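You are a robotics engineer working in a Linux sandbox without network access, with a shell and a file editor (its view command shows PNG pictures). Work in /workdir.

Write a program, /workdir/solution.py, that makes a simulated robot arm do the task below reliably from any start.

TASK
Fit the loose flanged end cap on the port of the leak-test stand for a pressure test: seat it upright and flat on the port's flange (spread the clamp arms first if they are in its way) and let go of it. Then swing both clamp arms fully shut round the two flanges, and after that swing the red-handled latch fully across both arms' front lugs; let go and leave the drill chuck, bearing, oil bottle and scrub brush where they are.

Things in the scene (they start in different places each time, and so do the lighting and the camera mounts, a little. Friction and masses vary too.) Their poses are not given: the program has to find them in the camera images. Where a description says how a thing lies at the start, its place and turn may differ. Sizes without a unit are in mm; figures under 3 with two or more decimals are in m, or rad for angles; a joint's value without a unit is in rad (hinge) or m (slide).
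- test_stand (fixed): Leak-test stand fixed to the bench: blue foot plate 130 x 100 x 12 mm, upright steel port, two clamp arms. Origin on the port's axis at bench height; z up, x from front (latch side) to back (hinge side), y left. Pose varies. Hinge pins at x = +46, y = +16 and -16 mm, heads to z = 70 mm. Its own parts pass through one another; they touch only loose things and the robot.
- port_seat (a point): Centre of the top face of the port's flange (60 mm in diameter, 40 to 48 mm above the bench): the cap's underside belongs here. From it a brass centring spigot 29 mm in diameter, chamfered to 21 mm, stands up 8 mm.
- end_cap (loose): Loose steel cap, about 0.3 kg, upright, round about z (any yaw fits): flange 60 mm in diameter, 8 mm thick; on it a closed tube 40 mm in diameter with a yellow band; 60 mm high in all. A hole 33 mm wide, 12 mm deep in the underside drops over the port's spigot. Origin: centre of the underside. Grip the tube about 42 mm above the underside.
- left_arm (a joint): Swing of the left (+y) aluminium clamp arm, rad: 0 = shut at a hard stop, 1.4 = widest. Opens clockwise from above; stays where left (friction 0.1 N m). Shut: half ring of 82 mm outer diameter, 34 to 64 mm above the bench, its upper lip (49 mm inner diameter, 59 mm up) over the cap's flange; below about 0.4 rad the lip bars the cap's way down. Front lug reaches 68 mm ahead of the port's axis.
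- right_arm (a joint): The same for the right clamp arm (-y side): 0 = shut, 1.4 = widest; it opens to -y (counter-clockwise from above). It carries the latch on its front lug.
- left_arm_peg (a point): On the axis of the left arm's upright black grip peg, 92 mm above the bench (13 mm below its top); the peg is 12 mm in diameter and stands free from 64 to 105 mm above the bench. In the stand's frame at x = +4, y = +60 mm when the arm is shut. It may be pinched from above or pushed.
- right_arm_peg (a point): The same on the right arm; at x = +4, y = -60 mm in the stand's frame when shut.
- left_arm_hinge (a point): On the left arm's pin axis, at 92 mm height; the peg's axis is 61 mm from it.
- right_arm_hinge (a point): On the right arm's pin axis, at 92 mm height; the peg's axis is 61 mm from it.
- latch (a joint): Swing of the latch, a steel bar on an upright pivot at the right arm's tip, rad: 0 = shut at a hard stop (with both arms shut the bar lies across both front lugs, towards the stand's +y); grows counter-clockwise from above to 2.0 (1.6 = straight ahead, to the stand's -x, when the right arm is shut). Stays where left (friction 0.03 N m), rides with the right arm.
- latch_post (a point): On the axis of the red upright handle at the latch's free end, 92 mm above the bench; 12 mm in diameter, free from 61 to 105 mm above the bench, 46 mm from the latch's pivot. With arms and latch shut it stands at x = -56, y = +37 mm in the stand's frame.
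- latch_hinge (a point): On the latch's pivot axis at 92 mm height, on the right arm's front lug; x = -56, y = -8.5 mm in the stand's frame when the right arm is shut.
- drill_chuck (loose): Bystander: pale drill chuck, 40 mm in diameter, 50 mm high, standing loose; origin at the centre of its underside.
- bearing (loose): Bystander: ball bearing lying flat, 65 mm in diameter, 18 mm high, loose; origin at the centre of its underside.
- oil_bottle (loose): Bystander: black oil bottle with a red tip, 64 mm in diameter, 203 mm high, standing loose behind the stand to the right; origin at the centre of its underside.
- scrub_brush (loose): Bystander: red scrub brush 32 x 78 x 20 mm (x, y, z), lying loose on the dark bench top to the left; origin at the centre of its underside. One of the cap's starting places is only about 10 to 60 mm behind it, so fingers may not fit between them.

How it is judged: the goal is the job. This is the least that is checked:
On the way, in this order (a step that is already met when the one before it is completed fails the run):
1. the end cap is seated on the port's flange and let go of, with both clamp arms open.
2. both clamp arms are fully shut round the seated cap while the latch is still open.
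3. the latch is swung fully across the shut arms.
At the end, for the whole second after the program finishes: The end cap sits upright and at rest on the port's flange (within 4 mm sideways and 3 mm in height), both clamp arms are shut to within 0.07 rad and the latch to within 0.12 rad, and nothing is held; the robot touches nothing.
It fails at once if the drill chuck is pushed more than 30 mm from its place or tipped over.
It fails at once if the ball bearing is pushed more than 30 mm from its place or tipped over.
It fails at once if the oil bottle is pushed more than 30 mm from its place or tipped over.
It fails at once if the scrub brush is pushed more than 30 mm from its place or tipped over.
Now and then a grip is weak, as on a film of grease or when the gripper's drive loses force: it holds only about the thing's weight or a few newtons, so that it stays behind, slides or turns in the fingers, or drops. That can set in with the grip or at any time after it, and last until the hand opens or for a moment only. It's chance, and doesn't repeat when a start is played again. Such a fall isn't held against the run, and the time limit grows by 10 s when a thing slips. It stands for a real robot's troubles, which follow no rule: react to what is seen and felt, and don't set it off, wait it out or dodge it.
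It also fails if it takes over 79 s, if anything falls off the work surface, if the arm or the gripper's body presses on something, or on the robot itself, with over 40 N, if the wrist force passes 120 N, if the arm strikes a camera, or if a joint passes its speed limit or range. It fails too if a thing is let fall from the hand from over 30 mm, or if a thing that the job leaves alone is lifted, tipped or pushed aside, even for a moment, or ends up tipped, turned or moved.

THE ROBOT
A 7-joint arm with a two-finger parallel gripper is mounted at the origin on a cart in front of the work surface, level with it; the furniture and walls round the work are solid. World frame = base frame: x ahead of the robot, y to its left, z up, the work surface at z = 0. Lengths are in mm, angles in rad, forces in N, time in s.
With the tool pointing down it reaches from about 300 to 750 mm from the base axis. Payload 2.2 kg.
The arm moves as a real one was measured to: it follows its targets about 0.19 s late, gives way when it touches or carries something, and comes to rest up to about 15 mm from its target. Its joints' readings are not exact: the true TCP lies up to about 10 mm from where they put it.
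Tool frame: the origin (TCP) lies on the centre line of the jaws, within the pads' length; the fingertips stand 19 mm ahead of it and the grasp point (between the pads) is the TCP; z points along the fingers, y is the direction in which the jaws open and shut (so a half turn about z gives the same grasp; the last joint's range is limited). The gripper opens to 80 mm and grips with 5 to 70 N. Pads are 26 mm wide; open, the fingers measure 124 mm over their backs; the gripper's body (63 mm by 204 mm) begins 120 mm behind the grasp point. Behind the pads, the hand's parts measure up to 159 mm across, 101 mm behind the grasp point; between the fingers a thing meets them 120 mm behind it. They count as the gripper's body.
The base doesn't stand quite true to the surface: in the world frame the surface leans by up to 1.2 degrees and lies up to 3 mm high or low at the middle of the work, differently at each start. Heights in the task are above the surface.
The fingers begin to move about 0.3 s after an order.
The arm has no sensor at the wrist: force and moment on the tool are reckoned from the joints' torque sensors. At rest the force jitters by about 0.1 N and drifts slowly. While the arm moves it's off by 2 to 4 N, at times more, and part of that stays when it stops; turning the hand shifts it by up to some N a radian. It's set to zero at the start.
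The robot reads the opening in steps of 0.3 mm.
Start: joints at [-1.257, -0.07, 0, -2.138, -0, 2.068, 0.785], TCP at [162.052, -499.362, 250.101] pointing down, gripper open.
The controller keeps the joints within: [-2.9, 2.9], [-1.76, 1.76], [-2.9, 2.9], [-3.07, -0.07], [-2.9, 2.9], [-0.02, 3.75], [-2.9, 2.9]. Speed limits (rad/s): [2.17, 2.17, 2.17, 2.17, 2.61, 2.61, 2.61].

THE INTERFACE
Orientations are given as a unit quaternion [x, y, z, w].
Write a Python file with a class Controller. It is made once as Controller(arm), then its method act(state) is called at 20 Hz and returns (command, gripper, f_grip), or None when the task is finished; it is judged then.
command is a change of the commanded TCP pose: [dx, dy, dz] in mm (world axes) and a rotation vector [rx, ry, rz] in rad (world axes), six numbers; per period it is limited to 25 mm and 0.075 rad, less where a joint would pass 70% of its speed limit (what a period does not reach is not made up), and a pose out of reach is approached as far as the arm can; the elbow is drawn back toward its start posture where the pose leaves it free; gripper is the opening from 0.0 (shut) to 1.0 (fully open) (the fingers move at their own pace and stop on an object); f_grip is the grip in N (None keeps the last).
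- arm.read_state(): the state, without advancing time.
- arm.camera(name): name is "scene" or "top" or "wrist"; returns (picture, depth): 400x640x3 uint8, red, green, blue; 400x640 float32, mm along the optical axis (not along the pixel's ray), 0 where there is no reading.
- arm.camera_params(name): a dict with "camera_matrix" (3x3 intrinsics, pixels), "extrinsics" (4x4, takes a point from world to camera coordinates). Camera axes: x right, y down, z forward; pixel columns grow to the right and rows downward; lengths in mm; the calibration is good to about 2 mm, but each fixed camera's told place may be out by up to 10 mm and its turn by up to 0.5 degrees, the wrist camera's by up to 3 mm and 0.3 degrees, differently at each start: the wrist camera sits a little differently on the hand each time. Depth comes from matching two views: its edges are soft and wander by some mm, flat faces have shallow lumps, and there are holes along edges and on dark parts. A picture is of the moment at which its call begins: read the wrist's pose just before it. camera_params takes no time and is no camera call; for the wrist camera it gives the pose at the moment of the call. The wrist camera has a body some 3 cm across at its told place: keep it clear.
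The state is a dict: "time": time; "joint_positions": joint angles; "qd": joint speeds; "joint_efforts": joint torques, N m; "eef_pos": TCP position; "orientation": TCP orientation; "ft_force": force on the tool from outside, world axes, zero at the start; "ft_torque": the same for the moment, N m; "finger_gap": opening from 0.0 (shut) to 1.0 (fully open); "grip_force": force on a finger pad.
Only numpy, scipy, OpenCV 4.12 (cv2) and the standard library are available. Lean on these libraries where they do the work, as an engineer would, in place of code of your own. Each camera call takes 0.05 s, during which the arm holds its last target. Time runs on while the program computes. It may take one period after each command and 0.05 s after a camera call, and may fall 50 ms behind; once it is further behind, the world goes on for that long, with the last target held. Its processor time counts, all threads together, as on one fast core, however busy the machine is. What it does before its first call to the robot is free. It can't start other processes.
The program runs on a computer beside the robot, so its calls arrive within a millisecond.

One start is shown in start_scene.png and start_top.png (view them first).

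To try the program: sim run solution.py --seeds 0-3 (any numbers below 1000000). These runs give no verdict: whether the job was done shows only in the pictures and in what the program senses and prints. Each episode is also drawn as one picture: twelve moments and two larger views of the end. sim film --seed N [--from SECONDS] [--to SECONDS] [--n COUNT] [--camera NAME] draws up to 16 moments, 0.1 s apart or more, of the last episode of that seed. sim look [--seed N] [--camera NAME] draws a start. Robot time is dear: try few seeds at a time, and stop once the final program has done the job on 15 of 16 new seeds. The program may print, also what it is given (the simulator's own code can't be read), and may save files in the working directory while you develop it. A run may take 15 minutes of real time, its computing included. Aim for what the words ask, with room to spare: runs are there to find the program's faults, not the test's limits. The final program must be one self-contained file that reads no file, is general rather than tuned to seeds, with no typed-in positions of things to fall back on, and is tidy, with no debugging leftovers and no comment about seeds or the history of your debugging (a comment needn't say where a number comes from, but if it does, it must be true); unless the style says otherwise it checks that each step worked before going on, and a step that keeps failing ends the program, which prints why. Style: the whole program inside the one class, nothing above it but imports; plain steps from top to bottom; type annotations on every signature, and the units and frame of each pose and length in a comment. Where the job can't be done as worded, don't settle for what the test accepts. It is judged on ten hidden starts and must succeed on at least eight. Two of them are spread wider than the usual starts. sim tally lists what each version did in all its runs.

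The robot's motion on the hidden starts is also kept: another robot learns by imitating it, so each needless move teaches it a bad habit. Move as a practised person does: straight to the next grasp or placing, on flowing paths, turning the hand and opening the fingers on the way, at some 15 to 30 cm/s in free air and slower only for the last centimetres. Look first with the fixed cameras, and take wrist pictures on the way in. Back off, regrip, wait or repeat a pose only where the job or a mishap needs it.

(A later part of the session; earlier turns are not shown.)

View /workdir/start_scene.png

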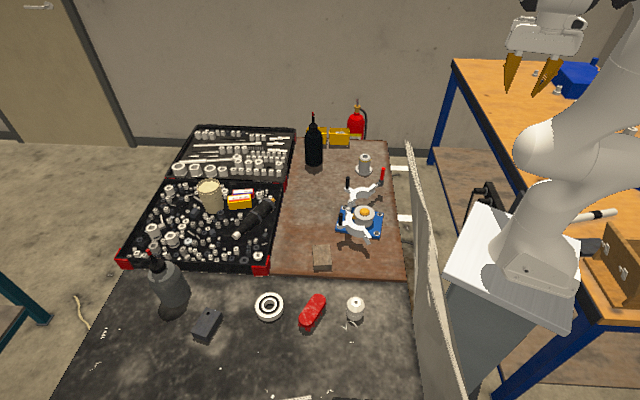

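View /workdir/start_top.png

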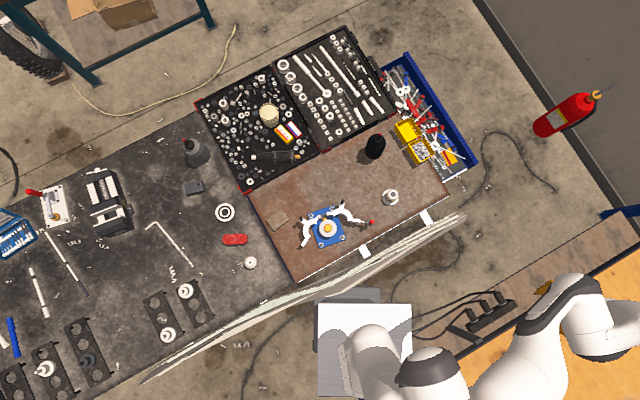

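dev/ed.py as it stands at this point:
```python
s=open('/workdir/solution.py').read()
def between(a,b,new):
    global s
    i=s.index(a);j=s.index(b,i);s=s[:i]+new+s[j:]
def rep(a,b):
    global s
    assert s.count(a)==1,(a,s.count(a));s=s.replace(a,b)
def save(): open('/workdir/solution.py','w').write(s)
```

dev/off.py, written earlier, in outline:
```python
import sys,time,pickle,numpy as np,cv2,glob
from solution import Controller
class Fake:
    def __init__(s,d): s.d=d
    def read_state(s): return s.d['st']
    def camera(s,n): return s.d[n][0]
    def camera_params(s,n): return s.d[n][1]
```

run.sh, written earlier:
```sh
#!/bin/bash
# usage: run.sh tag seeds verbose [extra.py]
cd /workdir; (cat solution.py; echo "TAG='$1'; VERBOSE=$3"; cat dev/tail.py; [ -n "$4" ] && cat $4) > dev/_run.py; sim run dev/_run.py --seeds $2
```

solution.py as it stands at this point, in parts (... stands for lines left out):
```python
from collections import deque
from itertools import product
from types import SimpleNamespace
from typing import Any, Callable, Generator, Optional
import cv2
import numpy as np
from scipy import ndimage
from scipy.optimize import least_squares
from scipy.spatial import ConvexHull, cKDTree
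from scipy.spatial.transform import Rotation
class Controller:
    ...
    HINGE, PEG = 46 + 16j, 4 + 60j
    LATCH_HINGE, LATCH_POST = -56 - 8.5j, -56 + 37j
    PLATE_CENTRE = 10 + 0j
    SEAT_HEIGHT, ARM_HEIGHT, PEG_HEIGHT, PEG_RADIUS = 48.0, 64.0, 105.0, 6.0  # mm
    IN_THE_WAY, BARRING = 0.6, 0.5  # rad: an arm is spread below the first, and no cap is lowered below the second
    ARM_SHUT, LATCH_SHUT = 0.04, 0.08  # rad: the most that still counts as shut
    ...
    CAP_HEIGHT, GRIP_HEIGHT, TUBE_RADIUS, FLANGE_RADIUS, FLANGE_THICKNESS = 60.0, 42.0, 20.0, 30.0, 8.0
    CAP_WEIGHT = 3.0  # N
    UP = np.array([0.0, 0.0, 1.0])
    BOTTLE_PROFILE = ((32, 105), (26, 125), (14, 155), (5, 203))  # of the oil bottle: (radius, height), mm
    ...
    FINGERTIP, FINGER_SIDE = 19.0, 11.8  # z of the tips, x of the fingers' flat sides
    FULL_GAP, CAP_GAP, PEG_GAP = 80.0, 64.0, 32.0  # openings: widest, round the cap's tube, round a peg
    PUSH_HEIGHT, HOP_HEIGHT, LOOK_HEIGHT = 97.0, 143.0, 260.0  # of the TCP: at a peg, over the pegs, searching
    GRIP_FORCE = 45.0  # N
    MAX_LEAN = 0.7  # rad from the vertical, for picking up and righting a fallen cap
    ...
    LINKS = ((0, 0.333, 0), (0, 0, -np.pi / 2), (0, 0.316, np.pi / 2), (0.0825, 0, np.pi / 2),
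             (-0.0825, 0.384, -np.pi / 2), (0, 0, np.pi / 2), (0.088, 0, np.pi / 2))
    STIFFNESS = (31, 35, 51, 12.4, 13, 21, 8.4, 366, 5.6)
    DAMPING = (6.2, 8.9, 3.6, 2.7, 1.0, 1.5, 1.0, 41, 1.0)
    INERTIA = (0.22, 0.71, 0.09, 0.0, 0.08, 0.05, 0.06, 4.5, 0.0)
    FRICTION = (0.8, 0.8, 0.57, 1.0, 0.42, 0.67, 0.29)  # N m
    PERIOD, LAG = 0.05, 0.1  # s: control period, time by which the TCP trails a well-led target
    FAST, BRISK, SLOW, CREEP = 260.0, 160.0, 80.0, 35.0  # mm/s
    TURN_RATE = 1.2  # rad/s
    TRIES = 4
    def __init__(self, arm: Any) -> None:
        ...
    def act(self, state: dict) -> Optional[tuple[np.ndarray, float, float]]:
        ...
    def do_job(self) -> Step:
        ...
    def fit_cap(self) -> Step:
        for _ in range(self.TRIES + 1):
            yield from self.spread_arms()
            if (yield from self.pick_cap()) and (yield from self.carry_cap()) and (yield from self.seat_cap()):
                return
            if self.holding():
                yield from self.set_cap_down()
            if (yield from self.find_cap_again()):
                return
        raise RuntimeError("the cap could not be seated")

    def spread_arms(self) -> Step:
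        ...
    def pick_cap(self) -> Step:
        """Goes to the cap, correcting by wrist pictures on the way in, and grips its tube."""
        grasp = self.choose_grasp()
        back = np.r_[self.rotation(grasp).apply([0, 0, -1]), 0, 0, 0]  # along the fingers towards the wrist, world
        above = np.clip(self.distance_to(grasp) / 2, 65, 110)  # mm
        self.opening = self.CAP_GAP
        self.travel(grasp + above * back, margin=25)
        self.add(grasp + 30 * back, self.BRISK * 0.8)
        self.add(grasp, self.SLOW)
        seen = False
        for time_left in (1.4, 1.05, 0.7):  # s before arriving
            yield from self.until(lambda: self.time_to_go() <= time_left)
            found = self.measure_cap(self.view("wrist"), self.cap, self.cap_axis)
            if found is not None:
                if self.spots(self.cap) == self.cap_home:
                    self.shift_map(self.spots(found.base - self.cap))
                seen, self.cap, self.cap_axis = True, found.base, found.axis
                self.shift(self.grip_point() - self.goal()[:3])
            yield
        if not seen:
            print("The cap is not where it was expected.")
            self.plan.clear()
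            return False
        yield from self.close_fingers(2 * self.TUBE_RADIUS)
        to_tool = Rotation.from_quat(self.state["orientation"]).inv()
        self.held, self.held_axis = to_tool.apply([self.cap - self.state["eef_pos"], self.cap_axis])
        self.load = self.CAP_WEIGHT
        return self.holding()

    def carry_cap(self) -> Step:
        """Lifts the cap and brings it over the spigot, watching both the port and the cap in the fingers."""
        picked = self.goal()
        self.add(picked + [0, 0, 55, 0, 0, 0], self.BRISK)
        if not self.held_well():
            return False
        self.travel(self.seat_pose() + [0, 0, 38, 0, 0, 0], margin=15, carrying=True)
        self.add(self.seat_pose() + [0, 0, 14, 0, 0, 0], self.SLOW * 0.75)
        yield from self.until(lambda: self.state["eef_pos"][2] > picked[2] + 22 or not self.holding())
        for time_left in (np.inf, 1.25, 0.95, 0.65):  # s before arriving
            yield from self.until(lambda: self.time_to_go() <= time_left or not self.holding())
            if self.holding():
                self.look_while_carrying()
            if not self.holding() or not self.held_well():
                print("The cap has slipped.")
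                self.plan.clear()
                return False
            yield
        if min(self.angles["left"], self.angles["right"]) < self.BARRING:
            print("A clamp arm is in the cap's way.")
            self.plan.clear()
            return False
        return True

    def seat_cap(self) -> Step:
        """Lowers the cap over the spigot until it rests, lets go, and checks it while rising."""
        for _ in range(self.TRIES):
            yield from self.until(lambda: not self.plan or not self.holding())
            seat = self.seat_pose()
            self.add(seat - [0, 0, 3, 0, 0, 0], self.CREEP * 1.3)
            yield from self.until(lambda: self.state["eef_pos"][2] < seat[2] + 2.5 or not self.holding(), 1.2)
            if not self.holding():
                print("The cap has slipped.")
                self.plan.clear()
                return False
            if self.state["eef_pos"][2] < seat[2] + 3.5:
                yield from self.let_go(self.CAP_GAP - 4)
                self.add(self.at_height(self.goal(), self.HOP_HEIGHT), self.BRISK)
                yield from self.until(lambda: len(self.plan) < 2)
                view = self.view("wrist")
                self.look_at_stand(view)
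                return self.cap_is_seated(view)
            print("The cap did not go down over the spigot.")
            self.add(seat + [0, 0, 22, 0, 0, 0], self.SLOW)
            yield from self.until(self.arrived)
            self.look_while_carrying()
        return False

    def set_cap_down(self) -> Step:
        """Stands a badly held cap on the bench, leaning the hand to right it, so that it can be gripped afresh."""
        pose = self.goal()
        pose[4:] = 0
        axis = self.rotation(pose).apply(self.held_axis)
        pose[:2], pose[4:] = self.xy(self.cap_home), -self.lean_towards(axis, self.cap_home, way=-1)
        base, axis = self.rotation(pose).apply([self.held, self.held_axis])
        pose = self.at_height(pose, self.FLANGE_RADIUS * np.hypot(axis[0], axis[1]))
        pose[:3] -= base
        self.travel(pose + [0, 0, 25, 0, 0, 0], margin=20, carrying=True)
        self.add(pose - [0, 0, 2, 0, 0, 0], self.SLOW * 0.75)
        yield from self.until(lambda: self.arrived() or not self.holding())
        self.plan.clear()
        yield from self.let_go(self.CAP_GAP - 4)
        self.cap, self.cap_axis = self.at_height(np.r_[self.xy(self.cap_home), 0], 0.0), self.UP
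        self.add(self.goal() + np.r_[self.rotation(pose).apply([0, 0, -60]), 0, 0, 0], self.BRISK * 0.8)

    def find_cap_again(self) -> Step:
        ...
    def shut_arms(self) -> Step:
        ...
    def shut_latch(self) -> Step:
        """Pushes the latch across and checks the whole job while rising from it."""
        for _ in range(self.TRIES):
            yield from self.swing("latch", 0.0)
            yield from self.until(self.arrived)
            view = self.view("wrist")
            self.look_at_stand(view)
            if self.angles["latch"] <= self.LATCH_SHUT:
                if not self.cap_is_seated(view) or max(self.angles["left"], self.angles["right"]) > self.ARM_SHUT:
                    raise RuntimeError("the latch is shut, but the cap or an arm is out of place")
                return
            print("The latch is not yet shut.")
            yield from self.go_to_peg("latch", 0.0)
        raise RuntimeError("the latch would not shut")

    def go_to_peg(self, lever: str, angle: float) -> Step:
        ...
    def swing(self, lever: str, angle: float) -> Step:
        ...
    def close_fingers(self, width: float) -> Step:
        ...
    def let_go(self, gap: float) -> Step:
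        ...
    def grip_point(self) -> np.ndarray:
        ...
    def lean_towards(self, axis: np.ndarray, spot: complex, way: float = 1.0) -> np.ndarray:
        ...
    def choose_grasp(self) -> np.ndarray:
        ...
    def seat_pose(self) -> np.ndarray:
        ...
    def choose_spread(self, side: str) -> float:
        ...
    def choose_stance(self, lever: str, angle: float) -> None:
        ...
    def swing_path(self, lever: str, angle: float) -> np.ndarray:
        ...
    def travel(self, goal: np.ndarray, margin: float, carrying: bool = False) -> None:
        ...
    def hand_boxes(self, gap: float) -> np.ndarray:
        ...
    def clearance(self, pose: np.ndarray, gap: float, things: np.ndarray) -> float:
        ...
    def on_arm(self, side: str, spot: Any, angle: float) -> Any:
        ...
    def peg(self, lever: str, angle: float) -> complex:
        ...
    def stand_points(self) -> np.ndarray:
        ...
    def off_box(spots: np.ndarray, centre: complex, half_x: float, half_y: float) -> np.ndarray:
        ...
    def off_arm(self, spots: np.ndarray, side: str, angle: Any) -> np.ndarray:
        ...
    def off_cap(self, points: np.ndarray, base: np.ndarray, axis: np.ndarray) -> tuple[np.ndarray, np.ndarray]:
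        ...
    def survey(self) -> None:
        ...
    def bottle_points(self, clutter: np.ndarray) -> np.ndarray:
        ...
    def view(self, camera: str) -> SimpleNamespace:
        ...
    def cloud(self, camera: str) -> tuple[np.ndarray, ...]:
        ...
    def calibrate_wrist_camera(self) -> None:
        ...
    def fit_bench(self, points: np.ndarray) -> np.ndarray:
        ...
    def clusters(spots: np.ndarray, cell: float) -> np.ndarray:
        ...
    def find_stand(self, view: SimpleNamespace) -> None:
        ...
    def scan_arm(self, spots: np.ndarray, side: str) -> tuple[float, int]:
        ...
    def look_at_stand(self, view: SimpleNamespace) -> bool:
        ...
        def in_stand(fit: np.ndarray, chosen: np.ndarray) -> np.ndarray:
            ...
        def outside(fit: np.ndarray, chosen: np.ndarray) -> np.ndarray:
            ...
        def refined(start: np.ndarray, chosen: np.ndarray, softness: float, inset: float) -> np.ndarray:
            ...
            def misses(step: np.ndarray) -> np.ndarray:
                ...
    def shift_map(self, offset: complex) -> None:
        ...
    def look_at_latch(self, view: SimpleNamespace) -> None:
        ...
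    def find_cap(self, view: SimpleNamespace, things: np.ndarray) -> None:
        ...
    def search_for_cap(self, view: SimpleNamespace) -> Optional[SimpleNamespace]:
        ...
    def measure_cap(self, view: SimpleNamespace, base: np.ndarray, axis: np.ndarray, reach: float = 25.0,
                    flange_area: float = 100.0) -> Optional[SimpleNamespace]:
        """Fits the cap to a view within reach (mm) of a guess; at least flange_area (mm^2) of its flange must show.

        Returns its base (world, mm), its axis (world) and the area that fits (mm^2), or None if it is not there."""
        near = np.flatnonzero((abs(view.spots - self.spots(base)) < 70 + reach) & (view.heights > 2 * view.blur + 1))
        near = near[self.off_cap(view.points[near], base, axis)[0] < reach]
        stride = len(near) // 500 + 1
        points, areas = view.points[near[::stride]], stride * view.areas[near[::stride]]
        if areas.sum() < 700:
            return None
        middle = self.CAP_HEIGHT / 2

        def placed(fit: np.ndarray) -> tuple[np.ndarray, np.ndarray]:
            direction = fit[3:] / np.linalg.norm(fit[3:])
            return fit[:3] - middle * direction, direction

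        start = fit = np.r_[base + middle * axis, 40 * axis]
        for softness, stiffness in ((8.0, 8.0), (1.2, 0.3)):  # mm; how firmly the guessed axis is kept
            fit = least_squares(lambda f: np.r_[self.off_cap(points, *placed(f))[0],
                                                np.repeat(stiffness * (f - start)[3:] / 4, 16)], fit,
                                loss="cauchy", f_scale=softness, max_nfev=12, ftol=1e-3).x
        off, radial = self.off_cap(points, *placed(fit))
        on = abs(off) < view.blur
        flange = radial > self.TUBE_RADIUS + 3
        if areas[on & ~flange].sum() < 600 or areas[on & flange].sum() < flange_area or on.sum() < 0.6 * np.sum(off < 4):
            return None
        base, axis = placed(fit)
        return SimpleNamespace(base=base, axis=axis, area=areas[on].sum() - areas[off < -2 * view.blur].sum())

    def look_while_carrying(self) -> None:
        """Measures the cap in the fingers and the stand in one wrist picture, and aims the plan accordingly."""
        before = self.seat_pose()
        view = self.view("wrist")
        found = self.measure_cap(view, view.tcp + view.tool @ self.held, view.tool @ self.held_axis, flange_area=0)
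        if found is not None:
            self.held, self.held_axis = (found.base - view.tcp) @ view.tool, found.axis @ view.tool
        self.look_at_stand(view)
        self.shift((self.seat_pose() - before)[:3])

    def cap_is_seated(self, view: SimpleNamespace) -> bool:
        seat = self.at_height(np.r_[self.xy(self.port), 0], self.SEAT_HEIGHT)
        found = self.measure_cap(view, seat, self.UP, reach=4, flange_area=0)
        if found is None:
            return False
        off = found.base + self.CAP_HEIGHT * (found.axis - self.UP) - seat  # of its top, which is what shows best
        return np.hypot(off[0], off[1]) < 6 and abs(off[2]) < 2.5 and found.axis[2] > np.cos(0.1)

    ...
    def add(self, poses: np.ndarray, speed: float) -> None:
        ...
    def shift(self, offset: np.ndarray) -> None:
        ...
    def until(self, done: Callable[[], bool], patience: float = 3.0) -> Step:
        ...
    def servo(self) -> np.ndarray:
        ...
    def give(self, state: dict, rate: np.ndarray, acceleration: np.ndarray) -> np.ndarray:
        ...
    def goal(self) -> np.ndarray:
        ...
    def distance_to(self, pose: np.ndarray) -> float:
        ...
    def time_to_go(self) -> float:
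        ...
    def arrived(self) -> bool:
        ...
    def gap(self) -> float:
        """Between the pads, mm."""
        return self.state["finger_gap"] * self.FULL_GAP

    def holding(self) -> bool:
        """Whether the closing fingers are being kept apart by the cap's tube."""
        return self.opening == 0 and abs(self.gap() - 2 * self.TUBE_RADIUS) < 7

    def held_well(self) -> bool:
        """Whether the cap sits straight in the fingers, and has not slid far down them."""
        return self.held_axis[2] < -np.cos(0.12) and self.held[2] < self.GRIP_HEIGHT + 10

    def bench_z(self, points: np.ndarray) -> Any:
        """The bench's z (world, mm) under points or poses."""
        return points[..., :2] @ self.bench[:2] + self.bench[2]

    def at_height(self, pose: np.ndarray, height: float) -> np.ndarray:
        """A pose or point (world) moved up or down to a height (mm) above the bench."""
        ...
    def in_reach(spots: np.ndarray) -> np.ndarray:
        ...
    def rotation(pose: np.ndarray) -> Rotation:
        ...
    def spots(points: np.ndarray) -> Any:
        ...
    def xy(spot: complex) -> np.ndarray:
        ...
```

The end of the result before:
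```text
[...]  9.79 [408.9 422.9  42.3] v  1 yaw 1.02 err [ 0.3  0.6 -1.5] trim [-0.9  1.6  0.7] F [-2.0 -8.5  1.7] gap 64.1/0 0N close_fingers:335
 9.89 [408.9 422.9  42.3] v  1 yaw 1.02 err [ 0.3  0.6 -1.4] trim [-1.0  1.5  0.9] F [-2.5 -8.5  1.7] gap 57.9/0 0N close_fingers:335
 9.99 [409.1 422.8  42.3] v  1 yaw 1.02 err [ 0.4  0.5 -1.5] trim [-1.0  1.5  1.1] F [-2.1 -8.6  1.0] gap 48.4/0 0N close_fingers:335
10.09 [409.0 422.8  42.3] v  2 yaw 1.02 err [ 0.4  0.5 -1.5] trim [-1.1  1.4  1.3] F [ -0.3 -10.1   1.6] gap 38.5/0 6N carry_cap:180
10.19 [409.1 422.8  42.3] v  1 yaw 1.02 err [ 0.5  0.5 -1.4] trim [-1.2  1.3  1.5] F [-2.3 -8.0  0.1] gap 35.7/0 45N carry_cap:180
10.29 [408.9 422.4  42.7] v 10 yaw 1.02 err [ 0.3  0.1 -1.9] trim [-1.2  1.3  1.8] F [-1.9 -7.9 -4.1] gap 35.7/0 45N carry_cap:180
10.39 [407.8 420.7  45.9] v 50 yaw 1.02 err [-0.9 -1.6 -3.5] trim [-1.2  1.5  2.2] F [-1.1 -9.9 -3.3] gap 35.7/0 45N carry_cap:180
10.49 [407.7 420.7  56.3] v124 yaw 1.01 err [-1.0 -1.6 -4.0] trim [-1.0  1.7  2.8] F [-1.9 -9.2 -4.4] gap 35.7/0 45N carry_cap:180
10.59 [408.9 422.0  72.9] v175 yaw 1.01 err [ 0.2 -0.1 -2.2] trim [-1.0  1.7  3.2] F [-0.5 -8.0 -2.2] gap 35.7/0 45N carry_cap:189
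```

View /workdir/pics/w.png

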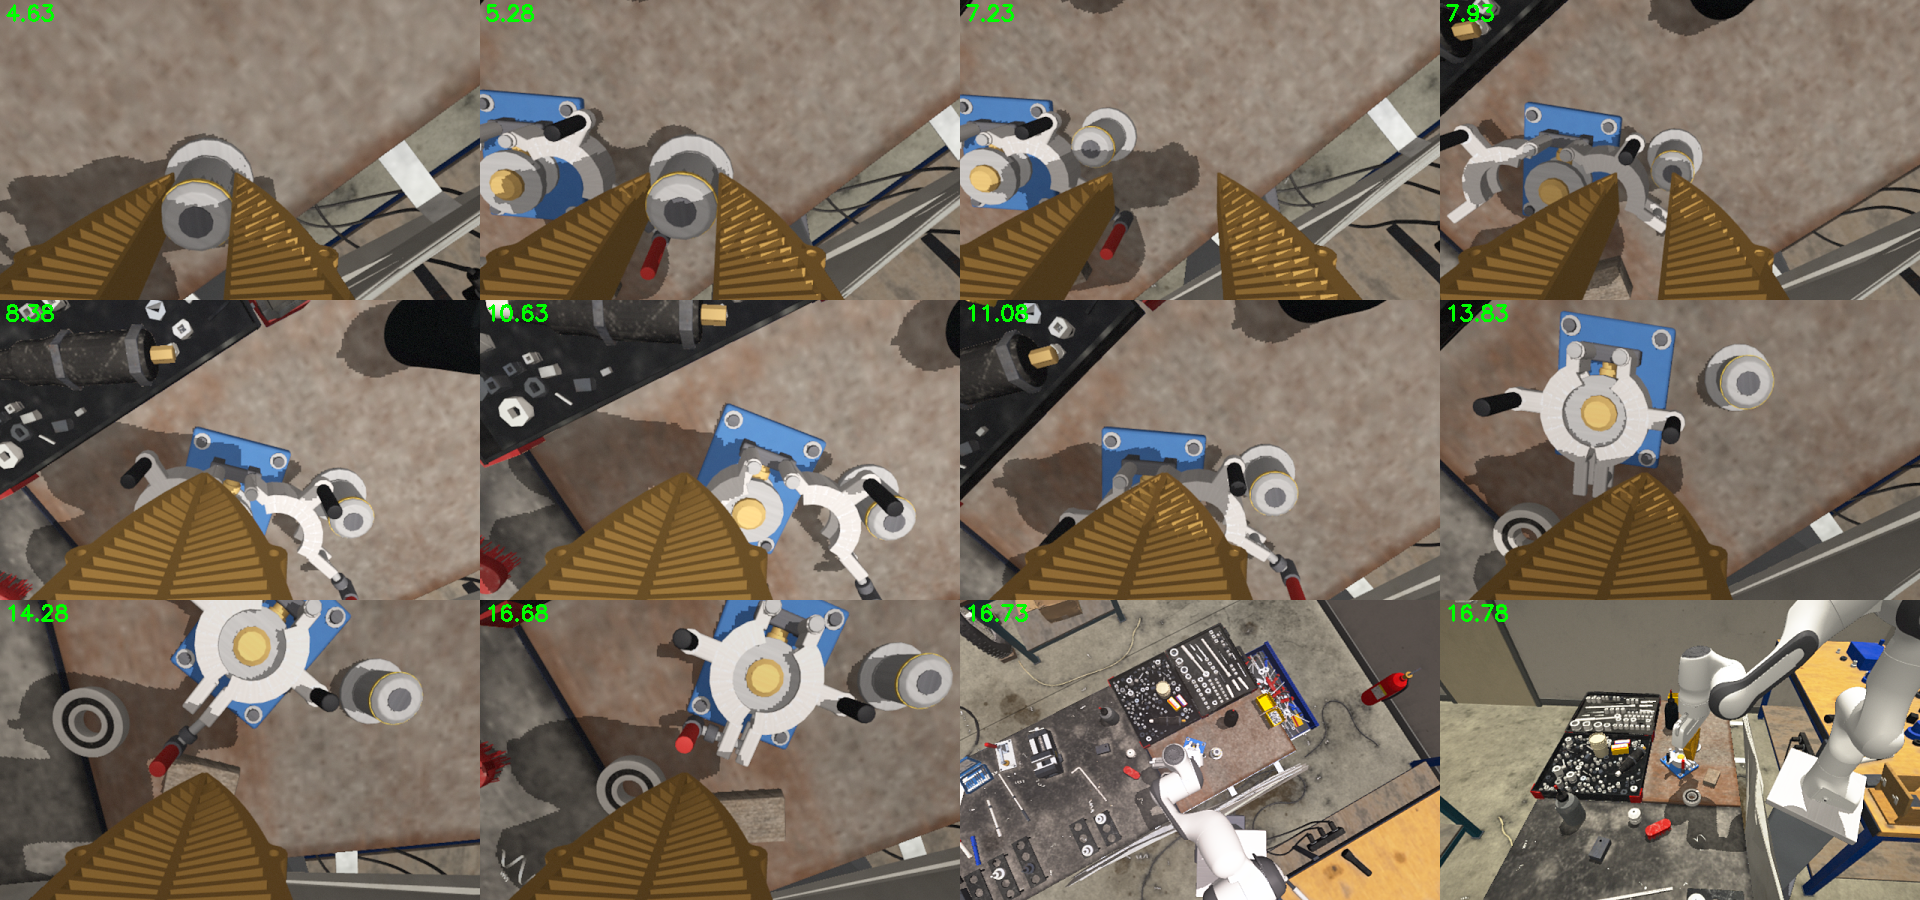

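```bash
cd /workdir && export OPENBLAS_NUM_THREADS=1; python3 - <<'EOF'
import pickle,glob,numpy as np
for fn in sorted(glob.glob('data/run_[c-f]_*')):
    log,pics,ev=pickle.load(open(fn,'rb'))
    g=np.array([(l[0]['time'],l[0]['finger_gap']*80,l[0]['grip_force']) for l in log if l[4].startswith(('carry','seat_cap')) and l[3]==0][3:])
    print(fn,g[:,1].min().round(1),g[:,1].max().round(1),g[:,2].min().round(),[e.split('held')[1].split(']')[0][2:] for e in ev if 'held' in e])
    if g[:,2].min()<35: print(g.round(1).tolist())
EOF
```

```text
data/run_c_480_98.pkl 37.0 37.0 45.0 [' 0.5 -0.3 41.8', ' 0.4 -0.1 41.8', ' 0.5 -0.3 41.8', ' 0.3  0.6 41.8']
data/run_c_507_181.pkl 37.0 37.0 45.0 [' 0.1 -1.  38.2', ' 0.3 -1.  38.2', ' 0.2 -0.9 38.2', ' 0.1 -0.8 38.2']
data/run_c_546_92.pkl 36.7 36.7 45.0 ['-1.7 -1.3 41.9', '-1.7 -0.7 41.9', '-1.6 -1.4 41.9', '-1.2 -1.2 42. ']
data/run_d_497_-19.pkl 35.7 37.0 45.0 ['-0.4 -0.4 39.7', '-0.4 -0.3 39.6', '-0.5 -0.7 39.7', '-0.5 -0.5 39.7']
data/run_d_514_132.pkl 36.0 37.0 28.0 ['-1.5 -0.7 41. ', '-1.5 -0.5 41. ', '-1.4 -1.  41.1', '-1.4 -0.7 41. ']
[[7.8, 37.0, 45.0], [7.8, 36.0, 38.9], [7.9, 36.4, 29.2], [7.9, 36.4, 28.2], [8.0, 36.4, 28.1], [8.0, 36.4, 28.1], [8.1, 36.4, 28.1], [8.2, 36.4, 28.1], [8.2, 36.4, 28.1], [8.3, 36.4, 28.1], [8.3, 36.4, 28.1], [8.4, 36.4, 28.1], [8.4, 36.4, 28.1], [8.5, 36.4, 28.1], [8.5, 36.4, 28.1], [8.6, 36.4, 28.1], [8.6, 36.4, 28.1], [8.7, 36.4, 28.1], [8.7, 36.4, 28.1], [8.8, 36.4, 28.1], [8.8, 36.4, 28.1], [8.9, 36.4, 28.1], [9.0, 36.4, 28.1], [9.0, 36.4, 28.1], [9.1, 36.4, 28.1], [9.1, 36.4, 28.1], [9.2, 36.4, 28.1], [9.3, 36.4, 28.1], [9.3, 36.4, 28.1], [9.4, 36.4, 28.1], [9.5, 36.4, 28.1], [9.5, 36.4, 28.1], [9.6, 36.4, 28.1], [9.6, 36.4, 28.1], [9.7, 36.4, 28.1], [9.7, 36.4, 28.1], [9.8, 36.4, 28.1], [9.8, 36.4, 28.1], [9.9, 36.4, 28.1], [9.9, 36.4, 28.1], [10.0, 36.4, 28.1], [10.0, 36.4, 28.1], [10.1, 36.4, 28.1], [10.1, 36.4, 28.1], [10.2, 36.4, 28.1]]
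data/run_d_529_78.pkl 37.0 37.0 45.0 ['-0.7 -1.4 39.2', '-0.6 -1.4 39.3', '-0.8 -1.2 39.2', '-0.8 -1.2 39.2']
data/run_d_531_-9.pkl 37.0 37.0 45.0 [' 0.7 -0.8 39.1', ' 0.5 -0.3 39. ', ' 0.7 -0.2 39. ', ' 0.6 -0.3 39. ']
data/run_d_536_116.pkl 36.7 36.7 45.0 ['-1.4 -1.  41.9', '-1.3 -1.1 41.9', '-1.3 -1.1 42. ', '-1.5 -0.7 41.9']
data/run_d_542_63.pkl 36.7 36.7 45.0 ['-1.8 -0.4 42.3', '-1.7 -0.5 42.4', '-1.7 -0.7 42.4', '-1.8 -0.6 42.4']
data/run_d_571_26.pkl 36.7 36.7 45.0 ['-2.3 -1.  41.3', '-2.3 -1.  41.2', '-2.5 -0.8 41.3', '-2.5 -1.2 41.2']
data/run_d_575_52.pkl 37.0 37.0 45.0 ['-1.1 -1.2 39.6', '-1.3 -1.3 39.5', '-1.1 -1.3 39.5', '-1.2 -1.1 39.4']
data/run_e_410_70.pkl 37.0 37.0 45.0 [' 0.2  0.4 40.3', ' 0.1  0.  40.3', ' 0.3  0.4 40.3', ' 0.3 -0.1 40.4']
data/run_e_432_11.pkl 37.0 37.0 45.0 ['-1.4  0.1 42. ', '-1.3  0.3 42.1', '-1.4  0.2 42. ', '-1.4  0.  42. ']
data/run_e_489_101.pkl 37.0 37.0 45.0 ['-0.9  0.7 40.6', '-0.9  0.4 40.6', '-0.7  0.6 40.6', '-1.   0.6 40.6']
data/run_e_544_-3.pkl 37.0 37.0 45.0 ['-1.8 -0.6 41.8', '-1.8 -1.2 41.8', '-1.7 -0.9 41.8', '-1.8 -0.5 41.9']
data/run_e_569_51.pkl 35.4 36.7 45.0 ['-2.2  0.5 42.9', '-2.1 -0.2 43. ', '-2.1  0.  43. ', '-1.9  0.1 43. ']
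data/run_f_517_87.pkl 37.0 37.0 45.0 ['-0.6  0.2 38.8', '-0.6 -0.2 38.8', '-0.3 -0.  38.8', '-0.4  0.1 38.8']
data/run_f_544_-3.pkl 37.0 37.0 45.0 ['-2.  -0.7 41.9', '-2.  -0.6 41.8', '-1.9 -0.3 41.9', '-1.9 -0.8 41.8']
data/run_f_560_103.pkl 35.7 36.7 45.0 ['-0.5 -0.1 40.6', '-0.4  0.1 40.7', '-0.1 -0.2 40.7', '-0.3  0.3 40.7']
data/run_f_569_51.pkl 36.7 36.7 45.0 ['-2.1 -0.  42.9', '-1.9 -0.1 43. ', '-2.  -0.3 42.9', '-2.  -0.5 42.9']
```

```bash
cd /workdir && cat > dev/e8.py <<'EOF'
import sys; sys.path.insert(0,'dev')
from ed import *
rep('''        """Whether the closing fingers are being kept apart by the cap's tube."""
        return self.opening == 0 and abs(self.gap() - 2 * self.TUBE_RADIUS) < 7
''','''        """Whether the closing fingers, which yield a few mm, are being kept apart by the cap's tube."""
        return self.opening == 0 and -9 < self.gap() - 2 * self.TUBE_RADIUS < 4
''')
between("    def held_well(self)","    def bench_z(",'''    def held_well(self, slide: float) -> bool:
        """Whether the cap sits straight in the fingers, and has not slid down them by more than slide (mm)."""
        return self.holding() and self.held_axis[2] < -np.cos(0.12) and self.held[2] < self.GRIP_HEIGHT + slide

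''')
rep('''                return
            if self.holding():
                yield from self.set_cap_down()
''','''                return
            self.plan.clear()
            yield from self.until(lambda: self.time_to_go() < 0.2 or not self.holding())
            if self.holding():
                yield from self.set_cap_down()
''')
rep('''            print("The cap is not where it was expected.")
            self.plan.clear()
''','''            print("The cap is not where it was expected.")
''')
between("    def carry_cap(self)","    def seat_cap(",'''    def carry_cap(self) -> Step:
        """Lifts the cap and brings it over the spigot, watching both the port and the cap in the fingers."""
        picked = self.goal()
        self.add(picked + [0, 0, 55, 0, 0, 0], self.BRISK)
        if not self.held_well(slide=8):
            print("The cap is askew in the fingers.")
            yield from self.until(lambda: not self.plan)
            return False
        self.travel(self.seat_pose() + [0, 0, 38, 0, 0, 0], margin=15, carrying=True)
        self.add(self.seat_pose() + [0, 0, 14, 0, 0, 0], self.SLOW * 0.75)
        yield from self.until(lambda: self.state["eef_pos"][2] > picked[2] + 22 or not self.holding())
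        for time_left, slide in ((np.inf, 8), (1.25, 18), (0.95, 18), (0.65, 18)):  # s before arriving; mm allowed
            yield from self.until(lambda: self.time_to_go() <= time_left or not self.holding())
            if self.holding():
                self.look_while_carrying()
            if not self.held_well(slide):
                print("The cap has slipped.")
                return False
            yield
        if min(self.angles["left"], self.angles["right"]) < self.BARRING:
            print("A clamp arm is in the cap's way.")
            return False
        return True

''')
rep('''            if not self.holding():
                print("The cap has slipped.")
                self.plan.clear()
                return False
''','''            if not self.holding():
                print("The cap has slipped.")
                return False
''')
rep('''            yield from self.until(self.arrived)
            self.look_while_carrying()
        return False
''','''            yield from self.until(self.arrived)
            self.look_while_carrying()
            if not self.held_well(slide=25):
                break
        return False
''')
between("        pose = self.goal()\n        pose[4:] = 0\n","        axis = self.rotation(pose)",'''        self.look_at_held_cap(self.view("wrist"))
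        pose = np.r_[self.goal()[:4], 0, 0]
''')
rep('''        self.travel(pose + [0, 0, 25, 0, 0, 0], margin=20, carrying=True)
        self.add(pose - [0, 0, 2, 0, 0, 0], self.SLOW * 0.75)
        yield from self.until(lambda: self.arrived() or not self.holding())
        self.plan.clear()
        yield from self.let_go(self.CAP_GAP - 4)
        self.cap, self.cap_axis = self.at_height(np.r_[self.xy(self.cap_home), 0], 0.0), self.UP
        self.add(self.goal() + np.r_[self.rotation(pose).apply([0, 0, -60]), 0, 0, 0], self.BRISK * 0.8)
''','''        if abs(self.spots(pose - self.goal())) > 25:
            self.travel(pose + [0, 0, 25, 0, 0, 0], margin=20, carrying=True)
        self.add(pose - [0, 0, 2, 0, 0, 0], self.SLOW * 0.75)
        yield from self.until(lambda: self.arrived() or not self.holding())
        self.plan.clear()
        if self.holding():
            yield from self.let_go(self.CAP_GAP - 4)
            self.add(self.goal() + np.r_[self.rotation(pose).apply([0, 0, -45]), 0, 0, 0], self.BRISK * 0.8)
''')
between("    def look_while_carrying(self)","    def cap_is_seated(",'''    def look_at_held_cap(self, view: SimpleNamespace) -> None:
        """Updates how the cap sits in the fingers from a wrist view."""
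        found = self.measure_cap(view, view.tcp + view.tool @ self.held, view.tool @ self.held_axis, flange_area=0)
        if found is not None:
            self.held, self.held_axis = (found.base - view.tcp) @ view.tool, found.axis @ view.tool

    def look_while_carrying(self) -> None:
        """Measures the cap in the fingers and the stand in one wrist picture, and aims the plan accordingly."""
        before = self.seat_pose()
        view = self.view("wrist")
        self.look_at_held_cap(view)
        self.look_at_stand(view)
        self.shift((self.seat_pose() - before)[:3])

''')
between("        off, radial = self.off_cap(points, *placed(fit))\n","        return SimpleNamespace(base=base",'''        base, axis = placed(fit)
        off, radial = self.off_cap(points, base, axis)
        on = abs(off) < view.blur
        tube = on & ((points - base) @ axis > 2 * self.FLANGE_THICKNESS)
        flange = on & (radial > self.TUBE_RADIUS + 3)
        if areas[tube].sum() < 550 or areas[flange].sum() < flange_area or on.sum() < 0.6 * np.sum(off < 4):
            return None
''')
save()
EOF
python3 dev/e8.py; export OPENBLAS_NUM_THREADS=1
cat > dev/seatchk.py <<'EOF'
from off import *
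import re
# replay all wrist views: is the cap judged seated, against where in the job the view was taken
for fn in sorted(glob.glob('data/run_[d-h]_*')):
    log,pics,ev=pickle.load(open(fn,'rb'))
    f=Fake({'st':pics[0][1],'wrist':(pics[0][2],pics[0][3]),'top':(pics[1][2],pics[1][3])});c=Controller(f);c.survey()
    T=np.array([l[0]['time'] for l in log]);out=''
    for n,st,im,p in pics[2:]:
        if n!='wrist': continue
        f.d={'st':st,'wrist':(im,p)};v=c.view('wrist');ok=c.look_at_stand(v)
        w=log[max(np.searchsorted(T,st['time'])-1,0)][4].split(':')[0]
        out+=' '+w[:4]+('+' if c.cap_is_seated(v) else '-')
    print(fn[9:-4],out)
EOF
python3 dev/seatchk.py
```

```text
d_497_-19  pick- pick- pick- carr- carr- carr- carr- seat+ go_b+ go_b- go_b+ go_b- go_b+ go_b+ shut+
d_514_132  go_b- go_b- spre- pick- pick- pick- carr- carr- carr- carr- seat+ go_b+ go_b- go_b+ go_b- go_b+ go_b+ shut+
d_529_78  pick- pick- pick- carr- carr- carr- carr- seat+ go_b+ go_b- go_b+ go_b- go_b+ go_b+ shut+
d_531_-9  pick- pick- pick- carr- carr- carr- carr- seat+ go_b+ go_b- go_b+ go_b- go_b+ go_b+ shut+
d_536_116  go_b- go_b- spre- pick- pick- pick- carr- carr- carr- carr- seat+ go_b+ go_b- go_b+ go_b- go_b+ go_b+ shut+
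d_542_63  go_b- go_b- spre- pick- pick- pick- carr- carr- carr- carr- seat+ go_b+ go_b- go_b+ go_b- go_b- go_b+ shut+
d_571_26  go_b- go_b- spre- pick- pick- pick- carr- carr- carr- carr- seat+ go_b+ go_b- go_b+ go_b- go_b+ go_b+ shut+
d_575_52  pick- pick- pick- carr- carr- carr- carr- seat+ go_b+ go_b- go_b+ go_b- go_b+ go_b+ shut+
e_410_70  pick- pick- pick- carr- carr- carr- carr- seat+ go_b+ go_b- go_b+ go_b- go_b+ go_b+ shut+
e_432_11  go_b- go_b- spre- pick- pick- pick- carr- carr- carr- carr- seat+ go_b+ go_b- go_b- go_b- go_b+ go_b+ go_b+ go_b+ go_b+ go_b+ shut+
e_489_101  pick- pick- pick- carr- carr- carr- carr- seat+ go_b+ go_b- go_b- go_b- go_b+ go_b+ shut+
e_544_-3  go_b- go_b- spre- pick- pick- pick- carr- carr- carr- carr- seat+ go_b+ go_b- go_b+ go_b- go_b+ go_b+ shut+
e_569_51  go_b- go_b- spre- pick- pick- pick- carr- carr- carr- carr- seat+ go_b+ go_b- go_b+ go_b- go_b+ go_b- go_b- go_b+ go_b+ go_b+ go_b+ go_b+ go_b+ go_b+ go_b+ go_b- go_b+ go_b+
f_517_87  pick- pick- pick- carr- carr- carr- carr- seat+ go_t+ go_t- go_t+ go_t- go_t+ go_t+ shut+
f_544_-3  go_t- go_t- spre- pick- pick- pick- carr- carr- carr- carr- seat+ go_t+ go_t- go_t+ go_t- go_t+ go_t+ shut+
f_560_103  pick- pick- pick- carr- carr- carr- carr- seat+ go_t+ go_t- go_t+ go_t- go_t+ go_t+ shut+
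f_569_51  go_t- go_t- spre- pick- pick- pick- carr- carr- carr- carr- seat+ go_t+ go_t- go_t- go_t- go_t+ go_t+ shut+
g_541_136  pick- pick- pick- carr- find- pick- pick- pick- carr- carr- carr- carr- seat+ go_t+ go_t- go_t+ go_t- go_t- go_t+ shut+
h_507_208  pick- pick- pick- carr- carr- find- go_t- go_t- go_t- go_t- go_t- go_t- shut-
```

```bash
cd /workdir && export OPENBLAS_NUM_THREADS=1; rm -f data/*_g_* data/*_h_*
sed 's/COND/True/; s/DUR/0.3/' dev/f_tpl.py > dev/f_stay.py
sed 's/COND/d<s.d0-12/; s/DUR/0.17/' dev/f_tpl.py > dev/f_mid.py
sed 's/COND/d<110/; s/DUR/0.17/' dev/f_tpl.py > dev/f_stand.py
dev/run.sh g 21 1 dev/f_mid.py | grep -v "stand " ; dev/run.sh h 22 1 dev/f_stand.py
```

```text
seed 21: ran (36.8 s, 0.4 s of it while the program computed)
  peaks (forces smoothed over 0.04 s; joint_speed as a share of its limit): {'wrist_N': 18.18, 'joint_speed': 0.45}
  printed:
    start (507+208j) -0.27 {'left': 0.83, 'right': 1.07, 'latch': 1.48} [496.7 -65.8  10.7] [0.9 0.5 0. ]
     2.47 cap guess [496.7 -65.8  10.7] -> (array([492.4, -86.2,   8.2]), array([0.6, 1.1]), 1795) tcp [ 463.9 -109.1  171.2]
     2.77 cap guess [492.4 -86.2   8.2] -> (array([492. , -84.9,   8.4]), array([0.3, 1.6]), 1742) tcp [494.  -73.8 150.6]
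     3.17 cap guess [492.  -84.9   8.4] -> (array([492.8, -83.1,   8.1]), array([0.6, 1.5]), 1780) tcp [492.2 -83.3  97.3]
     4.62 cap guess [492.1 -85.4  31.7] -> (array([491.7, -83.9,  31.5]), array([0.7, 0.2]), 1526) tcp [493.4 -84.1  72.7]
     4.62 held [-1.7  0.2 41.3] [ 0.6 -0.5]
    FAULT at 4.87 [495. -69. 110.] 259
     5.27 cap guess [498.   23.9 109.9] -> (array([498.2,  23.8, 104.4]), array([0.6, 0.5]), 1575) tcp [499.6  23.7 151.2]
     5.27 held [-1.5  0.2 46.8] [ 0.7 -0.7]
    The cap has slipped.
     5.77 cap guess [508.5 193.   53. ] -> None tcp [508.8 145.9 165.4]
     5.77 search 1.5 namespace(base=array([516.8,  76.5,   7.5]), axis=array([-0.,  0.,  1.]), area=np.float64(1542.2895818446407))
     6.84 cap guess [516.8  76.5   7.5] -> (array([518. ,  79. ,   7.1]), array([-0.1,  0.8]), 1607) tcp [512.3 107.8 146. ]
     7.14 cap guess [518.   79.    7.1] -> (array([517.9,  79.6,   6.8]), array([-0.4,  1.2]), 1555) tcp [516.4  83.1 144.9]
     7.54 cap guess [517.9  79.6   6.8] -> (array([518.6,  80.9,   6.8]), array([-0.4,  1.6]), 1538) tcp [516.6  81.6 103.9]
     9.09 cap guess [517.6  81.3  37.2] -> (array([518.9,  77.7,  35.3]), array([-0. ,  4.8]), 1686) tcp [518.8  82.2  79.4]
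     9.09 held [ 4.7  0.2 44.1] [-4.9 -0.3]
     9.89 cap guess [511.  108.5 127.5] -> (array([511.3, 107.1, 127.1]), array([-1.8,  6.5]), 1747) tcp [509.6 113.  171.6]
     9.89 held [ 6.1  0.5 44.5] [-6.7 -0.5]
    10.19 cap guess [513.9 141.8 121.3] -> (array([514.3, 141.9, 121.2]), array([-4.9,  5.4]), 1726) tcp [509.9 146.7 165.7]
    10.19 held [ 6.3  0.1 44.6] [-7.  -0.2]
    The cap has slipped.
    10.39 cap guess [511.  168.  106.4] -> (array([510.6, 168. , 106.4]), array([-5.5,  4.2]), 1776) tcp [505.6 171.7 151. ]
    13.64 cap guess [508.  192.4  48.6] -> None tcp [499.2 -82.  130.4]
    13.64 search 1.5 namespace(base=array([499.9, -83.4,   8.1]), axis=array([0., 0., 1.]), area=np.float64(1755.3621101529513))
    13.80 cap guess [499.9 -83.4   8.1] -> (array([500.5, -82.8,   8.2]), array([0.5, 1.2]), 1765) tcp [499.9 -82.6 152.2]
    14.05 cap guess [500.5 -82.8   8.2] -> (array([500.3, -83.2,   8.3]), array([0.6, 1.6]), 1737) tcp [494.5 -81.9 148. ]
    14.45 cap guess [500.3 -83.2   8.3] -> (array([500.1, -82.4,   8.2]), array([0.5, 1.3]), 1805) tcp [501.6 -82.1 100.4]
    15.90 cap guess [500.2 -81.7  32. ] -> (array([500.1, -81.3,  31.8]), array([0.6, 1. ]), 1520) tcp [501.8 -81.3  73.2]
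    15.90 held [-1.7  0.5 41.4] [ 0.4 -1.3]
    16.55 cap guess [503.5  26.9 109.6] -> (array([503.6,  27.1, 109.7]), array([0.5, 1. ]), 1484) tcp [505.2  26.9 151. ]
    16.55 held [-1.7  0.3 41.4] [ 0.3 -1.3]
    16.85 cap guess [503.9  98.3 126. ] -> (array([503.9,  98.1, 126. ]), array([1. , 0.8]), 1487) tcp [505.8  98.  167.4]
    16.85 held [-1.6  0.5 41.4] [ 0.4 -1.2]
    17.10 cap guess [510.4 156.5 116.1] -> (array([510.4, 156.8, 116.2]), array([0.6, 1.2]), 1501) tcp [512.  156.7 157.5]
    17.10 held [-1.7  0.2 41.3] [ 0.4 -1.1]
    The cap did not go down over the spigot.
    19.70 cap guess [508.  192.7  66.2] -> None tcp [510.1 192.2 107.5]
    19.70 held [-1.7  0.2 41.3] [ 0.4 -1.1]
    The cap did not go down over the spigot.
    22.30 cap guess [507.6 189.6  67. ] -> None tcp [509.8 189.7 108.3]
    22.30 held [-1.7  0.2 41.3] [ 0.4 -1.1]
    The cap did not go down over the spigot.
    24.90 cap guess [501.4 191.4  67.8] -> (array([500.9, 192.8,  62.3]), array([3.2, 0.4]), 1446) tcp [504.3 191.5 109.1]
    24.90 held [-2.5 -1.1 46.9] [ 1.6 -0.4]
    26.35 cap guess [507.  194.6  53.8] -> (array([506.3, 194.7,  53.9]), array([0.2, 0.9]), 1757) tcp [504.7 191.2  97.8]
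    35.35 cap guess [505.6 195.2  55. ] -> (array([505.1, 193.3,  55.2]), array([-0.1,  0.6]), 1290) tcp [438.  244.2 142.3]
    Done: cap seated, arms and latch shut.
    data/run_g_507_208.pkl end {'left': -0.0, 'right': -0.0, 'latch': -0.015}
seed 21 drawn, picture: /workdir/pics/film_74_21.png
1 run
seed 22: ran (38.22 s, 0.27 s of it while the program computed)
  peaks (forces smoothed over 0.04 s; joint_speed as a share of its limit): {'wrist_N': 31.4, 'joint_speed': 0.55}
  printed:
     0.05 stand True (555.7-40.4j) 0.088 [0.688, 1.14, 0.0] tcp [ 162.  -499.2  249.2]
    start (556-40j) 0.09 {'left': 0.69, 'right': 1.14, 'latch': 1.55} [462.9 352.6   3.9] [-0.8  0.7  0. ]
     3.81 cap guess [462.9 352.6   3.9] -> (array([472.7, 351. ,   1.4]), array([-1. ,  0.6]), 1866) tcp [454.7 290.6 161.7]
     4.11 cap guess [472.7 351.    1.4] -> (array([471.2, 351.4,   1.3]), array([-0.8,  0.2]), 1738) tcp [465.7 348.5 148.5]
     4.51 cap guess [471.2 351.4   1.3] -> (array([470.3, 352.4,   1.1]), array([-0.6,  0.6]), 1784) tcp [470.9 350.3  90.3]
     5.96 cap guess [469.5 351.8  25.4] -> (array([468.8, 351.1,  25.4]), array([-0.4,  0.3]), 1527) tcp [469.9 351.8  65.2]
     5.96 stand False (563-40.6j) 0.088 [0.688, 1.14, 1.55] tcp [469.9 351.8  65.2]
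     5.96 held [-1.1  0.6 39.9] [-0.6 -0.8]
     7.11 cap guess [523.8 118.3 102.6] -> (array([523.7, 118.6, 102.6]), array([-0.2,  0.1]), 1549) tcp [524.8 119.  142.5]
     7.11 stand True (565-40.2j) 0.088 [0.659, 1.14, 1.55] tcp [524.8 119.  142.5]
     7.11 held [-1.1  0.2 39.9] [-0.2 -0.2]
    FAULT at 7.36 [540.  63. 156.] 107
     7.41 cap guess [542.8  50.2 119.3] -> (array([542.9,  50.4, 119.3]), array([-0.6,  0.1]), 1557) tcp [543.7  50.5 159.2]
     7.41 stand True (566.3-42.1j) 0.09 [0.66, 1.088, 1.55] tcp [543.7  50.5 159.2]
     7.41 held [-1.  -0.  39.9] [-0.4 -0.2]
     7.66 cap guess [559.   -9.9 119.1] -> (array([559. ,  -9.9, 119. ]), array([-0.6, -0.1]), 1568) tcp [559.9 -10.  159. ]
     7.66 stand True (567.1-43.4j) 0.091 [0.674, 1.084, 1.618] tcp [559.9 -10.  159. ]
     7.66 held [-1.  -0.1 40. ] [-0.3 -0.2]
    The cap did not go down over the spigot.
    10.21 cap guess [572.1 -43.   81.4] -> None tcp [573.1 -43.  121.4]
    10.21 stand True (567-43.3j) 0.09 [0.664, 1.083, 1.618] tcp [573.1 -43.  121.4]
    10.21 held [-1.  -0.1 40. ] [-0.3 -0.2]
    The cap did not go down over the spigot.
    12.81 cap guess [574.1 -43.   80.4] -> None tcp [575.  -43.  120.4]
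    12.81 stand True (567-43.3j) 0.089 [0.662, 1.082, 1.623] tcp [575.  -43.  120.4]
    12.81 held [-1.  -0.1 40. ] [-0.3 -0.2]
    The cap did not go down over the spigot.
    15.41 cap guess [574.2 -43.3  80.4] -> None tcp [575.1 -43.3 120.3]
    15.41 stand True (567.1-43.3j) 0.089 [0.66, 1.082, 1.625] tcp [575.1 -43.3 120.3]
    15.41 held [-1.  -0.1 40. ] [-0.3 -0.2]
    The cap did not go down over the spigot.
    18.01 cap guess [574.4 -43.3  80.3] -> None tcp [575.3 -43.2 120.3]
    18.01 stand True (567-43.2j) 0.085 [0.657, 1.088, 1.619] tcp [575.3 -43.2 120.3]
    18.01 held [-1.  -0.1 40. ] [-0.3 -0.2]
    18.06 cap guess [574.4 -43.3  80.3] -> None tcp [575.3 -43.2 120.3]
    22.01 stand False (567-43.2j) 0.085 [0.657, 1.088, 1.619] tcp [474.1 349.7 111.4]
    22.01 cap guess [567.  -43.2  53.5] -> None tcp [474.1 349.7 111.4]
    22.01 search 1.5 namespace(base=array([468.5, 350.6,   1.4]), axis=array([-0.,  0.,  1.]), area=np.float64(1809.2246542237328))
    22.17 cap guess [468.5 350.6   1.4] -> (array([468.8, 350.5,   1.6]), array([-0.9,  0.1]), 1805) tcp [471.2 348.9 130.9]
    22.42 cap guess [468.8 350.5   1.6] -> (array([468.7, 350.7,   1.7]), array([-0.7,  0.5]), 1812) tcp [469.6 346.5 129.1]
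    22.82 cap guess [468.7 350.7   1.7] -> (array([467.9, 351.5,   1.6]), array([-0.5,  0.6]), 1780) tcp [467.3 348.2  90.5]
    24.32 cap guess [467.5 350.6  33.4] -> (array([466.4, 351.2,  33.2]), array([-0.2,  0.1]), 1545) tcp [467.8 351.8  73.7]
    24.32 stand False (567-43.2j) 0.085 [0.657, 1.088, 1.619] tcp [467.8 351.8  73.7]
    24.32 held [-1.5  0.2 40.5] [-0.2 -0.2]
    25.42 cap guess [525.1 115.7 105.1] -> (array([525.1, 115.4, 105.2]), array([-0.4,  0.7]), 1538) tcp [526.5 116.3 145.6]
    25.42 stand True (565.2-40.3j) 0.094 [0.664, 1.088, 1.619] tcp [526.5 116.3 145.6]
    25.42 held [-1.6  0.5 40.4] [-0.3 -0.6]
    25.72 cap guess [544.3  47.9 121.9] -> (array([544.4,  48.2, 121.8]), array([-0.4,  0.3]), 1554) tcp [545.6  48.6 162.4]
    25.72 stand True (566.4-42.1j) 0.089 [0.657, 1.089, 1.619] tcp [545.6  48.6 162.4]
    25.72 held [-1.4  0.2 40.5] [-0.3 -0.4]
    25.97 cap guess [558.6  -8.9 119.4] -> (array([558.6,  -9. , 119.4]), array([-0.6, -0.2]), 1530) tcp [559.8  -8.9 159.9]
    25.97 stand True (567-43.4j) 0.093 [0.673, 1.082, 1.614] tcp [559.8  -8.9 159.9]
    25.97 held [-1.4  0.2 40.5] [-0.3 -0.2]
    27.42 stand True (568-43.2j) 0.102 [0.674, 1.063, 1.631] tcp [566.6 -43.2  92.4]
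    27.42 cap guess [568.  -43.2  51. ] -> (array([567.8, -43.5,  50.9]), array([-0.6,  1.2]), 1795) tcp [566.6 -43.2  92.4]
    27.67 stand True (568.2-43.5j) 0.095 [0.662, 1.071, 1.619] tcp [570.3 -42.  125.3]
    28.12 stand True (568.1-42.1j) 0.091 [0.661, 1.073, 1.619] tcp [602.8  15.6 145.2]
    30.27 stand True (567.7-42.1j) 0.103 [0.0, 1.062, 1.619] tcp [591.3  22.9 137.5]
    30.72 stand True (568.8-42.2j) 0.07 [0.0, 1.103, 1.619] tcp [636.2 -61.2 147.2]
    33.77 stand True (568-45.5j) 0.086 [0.001, -0.0, 1.619] tcp [532.  -98.8 144.8]
    34.22 stand True (566.8-45.9j) 0.085 [-0.001, -0.001, 1.614] tcp [486.1 -93.7 145.8]
    36.77 stand True (566.5-44.2j) 0.089 [-0.001, -0.001, -0.014] tcp [484.5 -24.2 138.9]
    36.77 cap guess [566.5 -44.2  52.1] -> (array([568.4, -45.2,  51.9]), array([-1. ,  0.1]), 1275) tcp [484.5 -24.2 138.9]
    Done: cap seated, arms and latch shut.
    data/run_h_556_-40.pkl end {'left': -0.001, 'right': -0.001, 'latch': -0.014}
seed 22 drawn, picture: /workdir/pics/film_75_22.png
1 run
```

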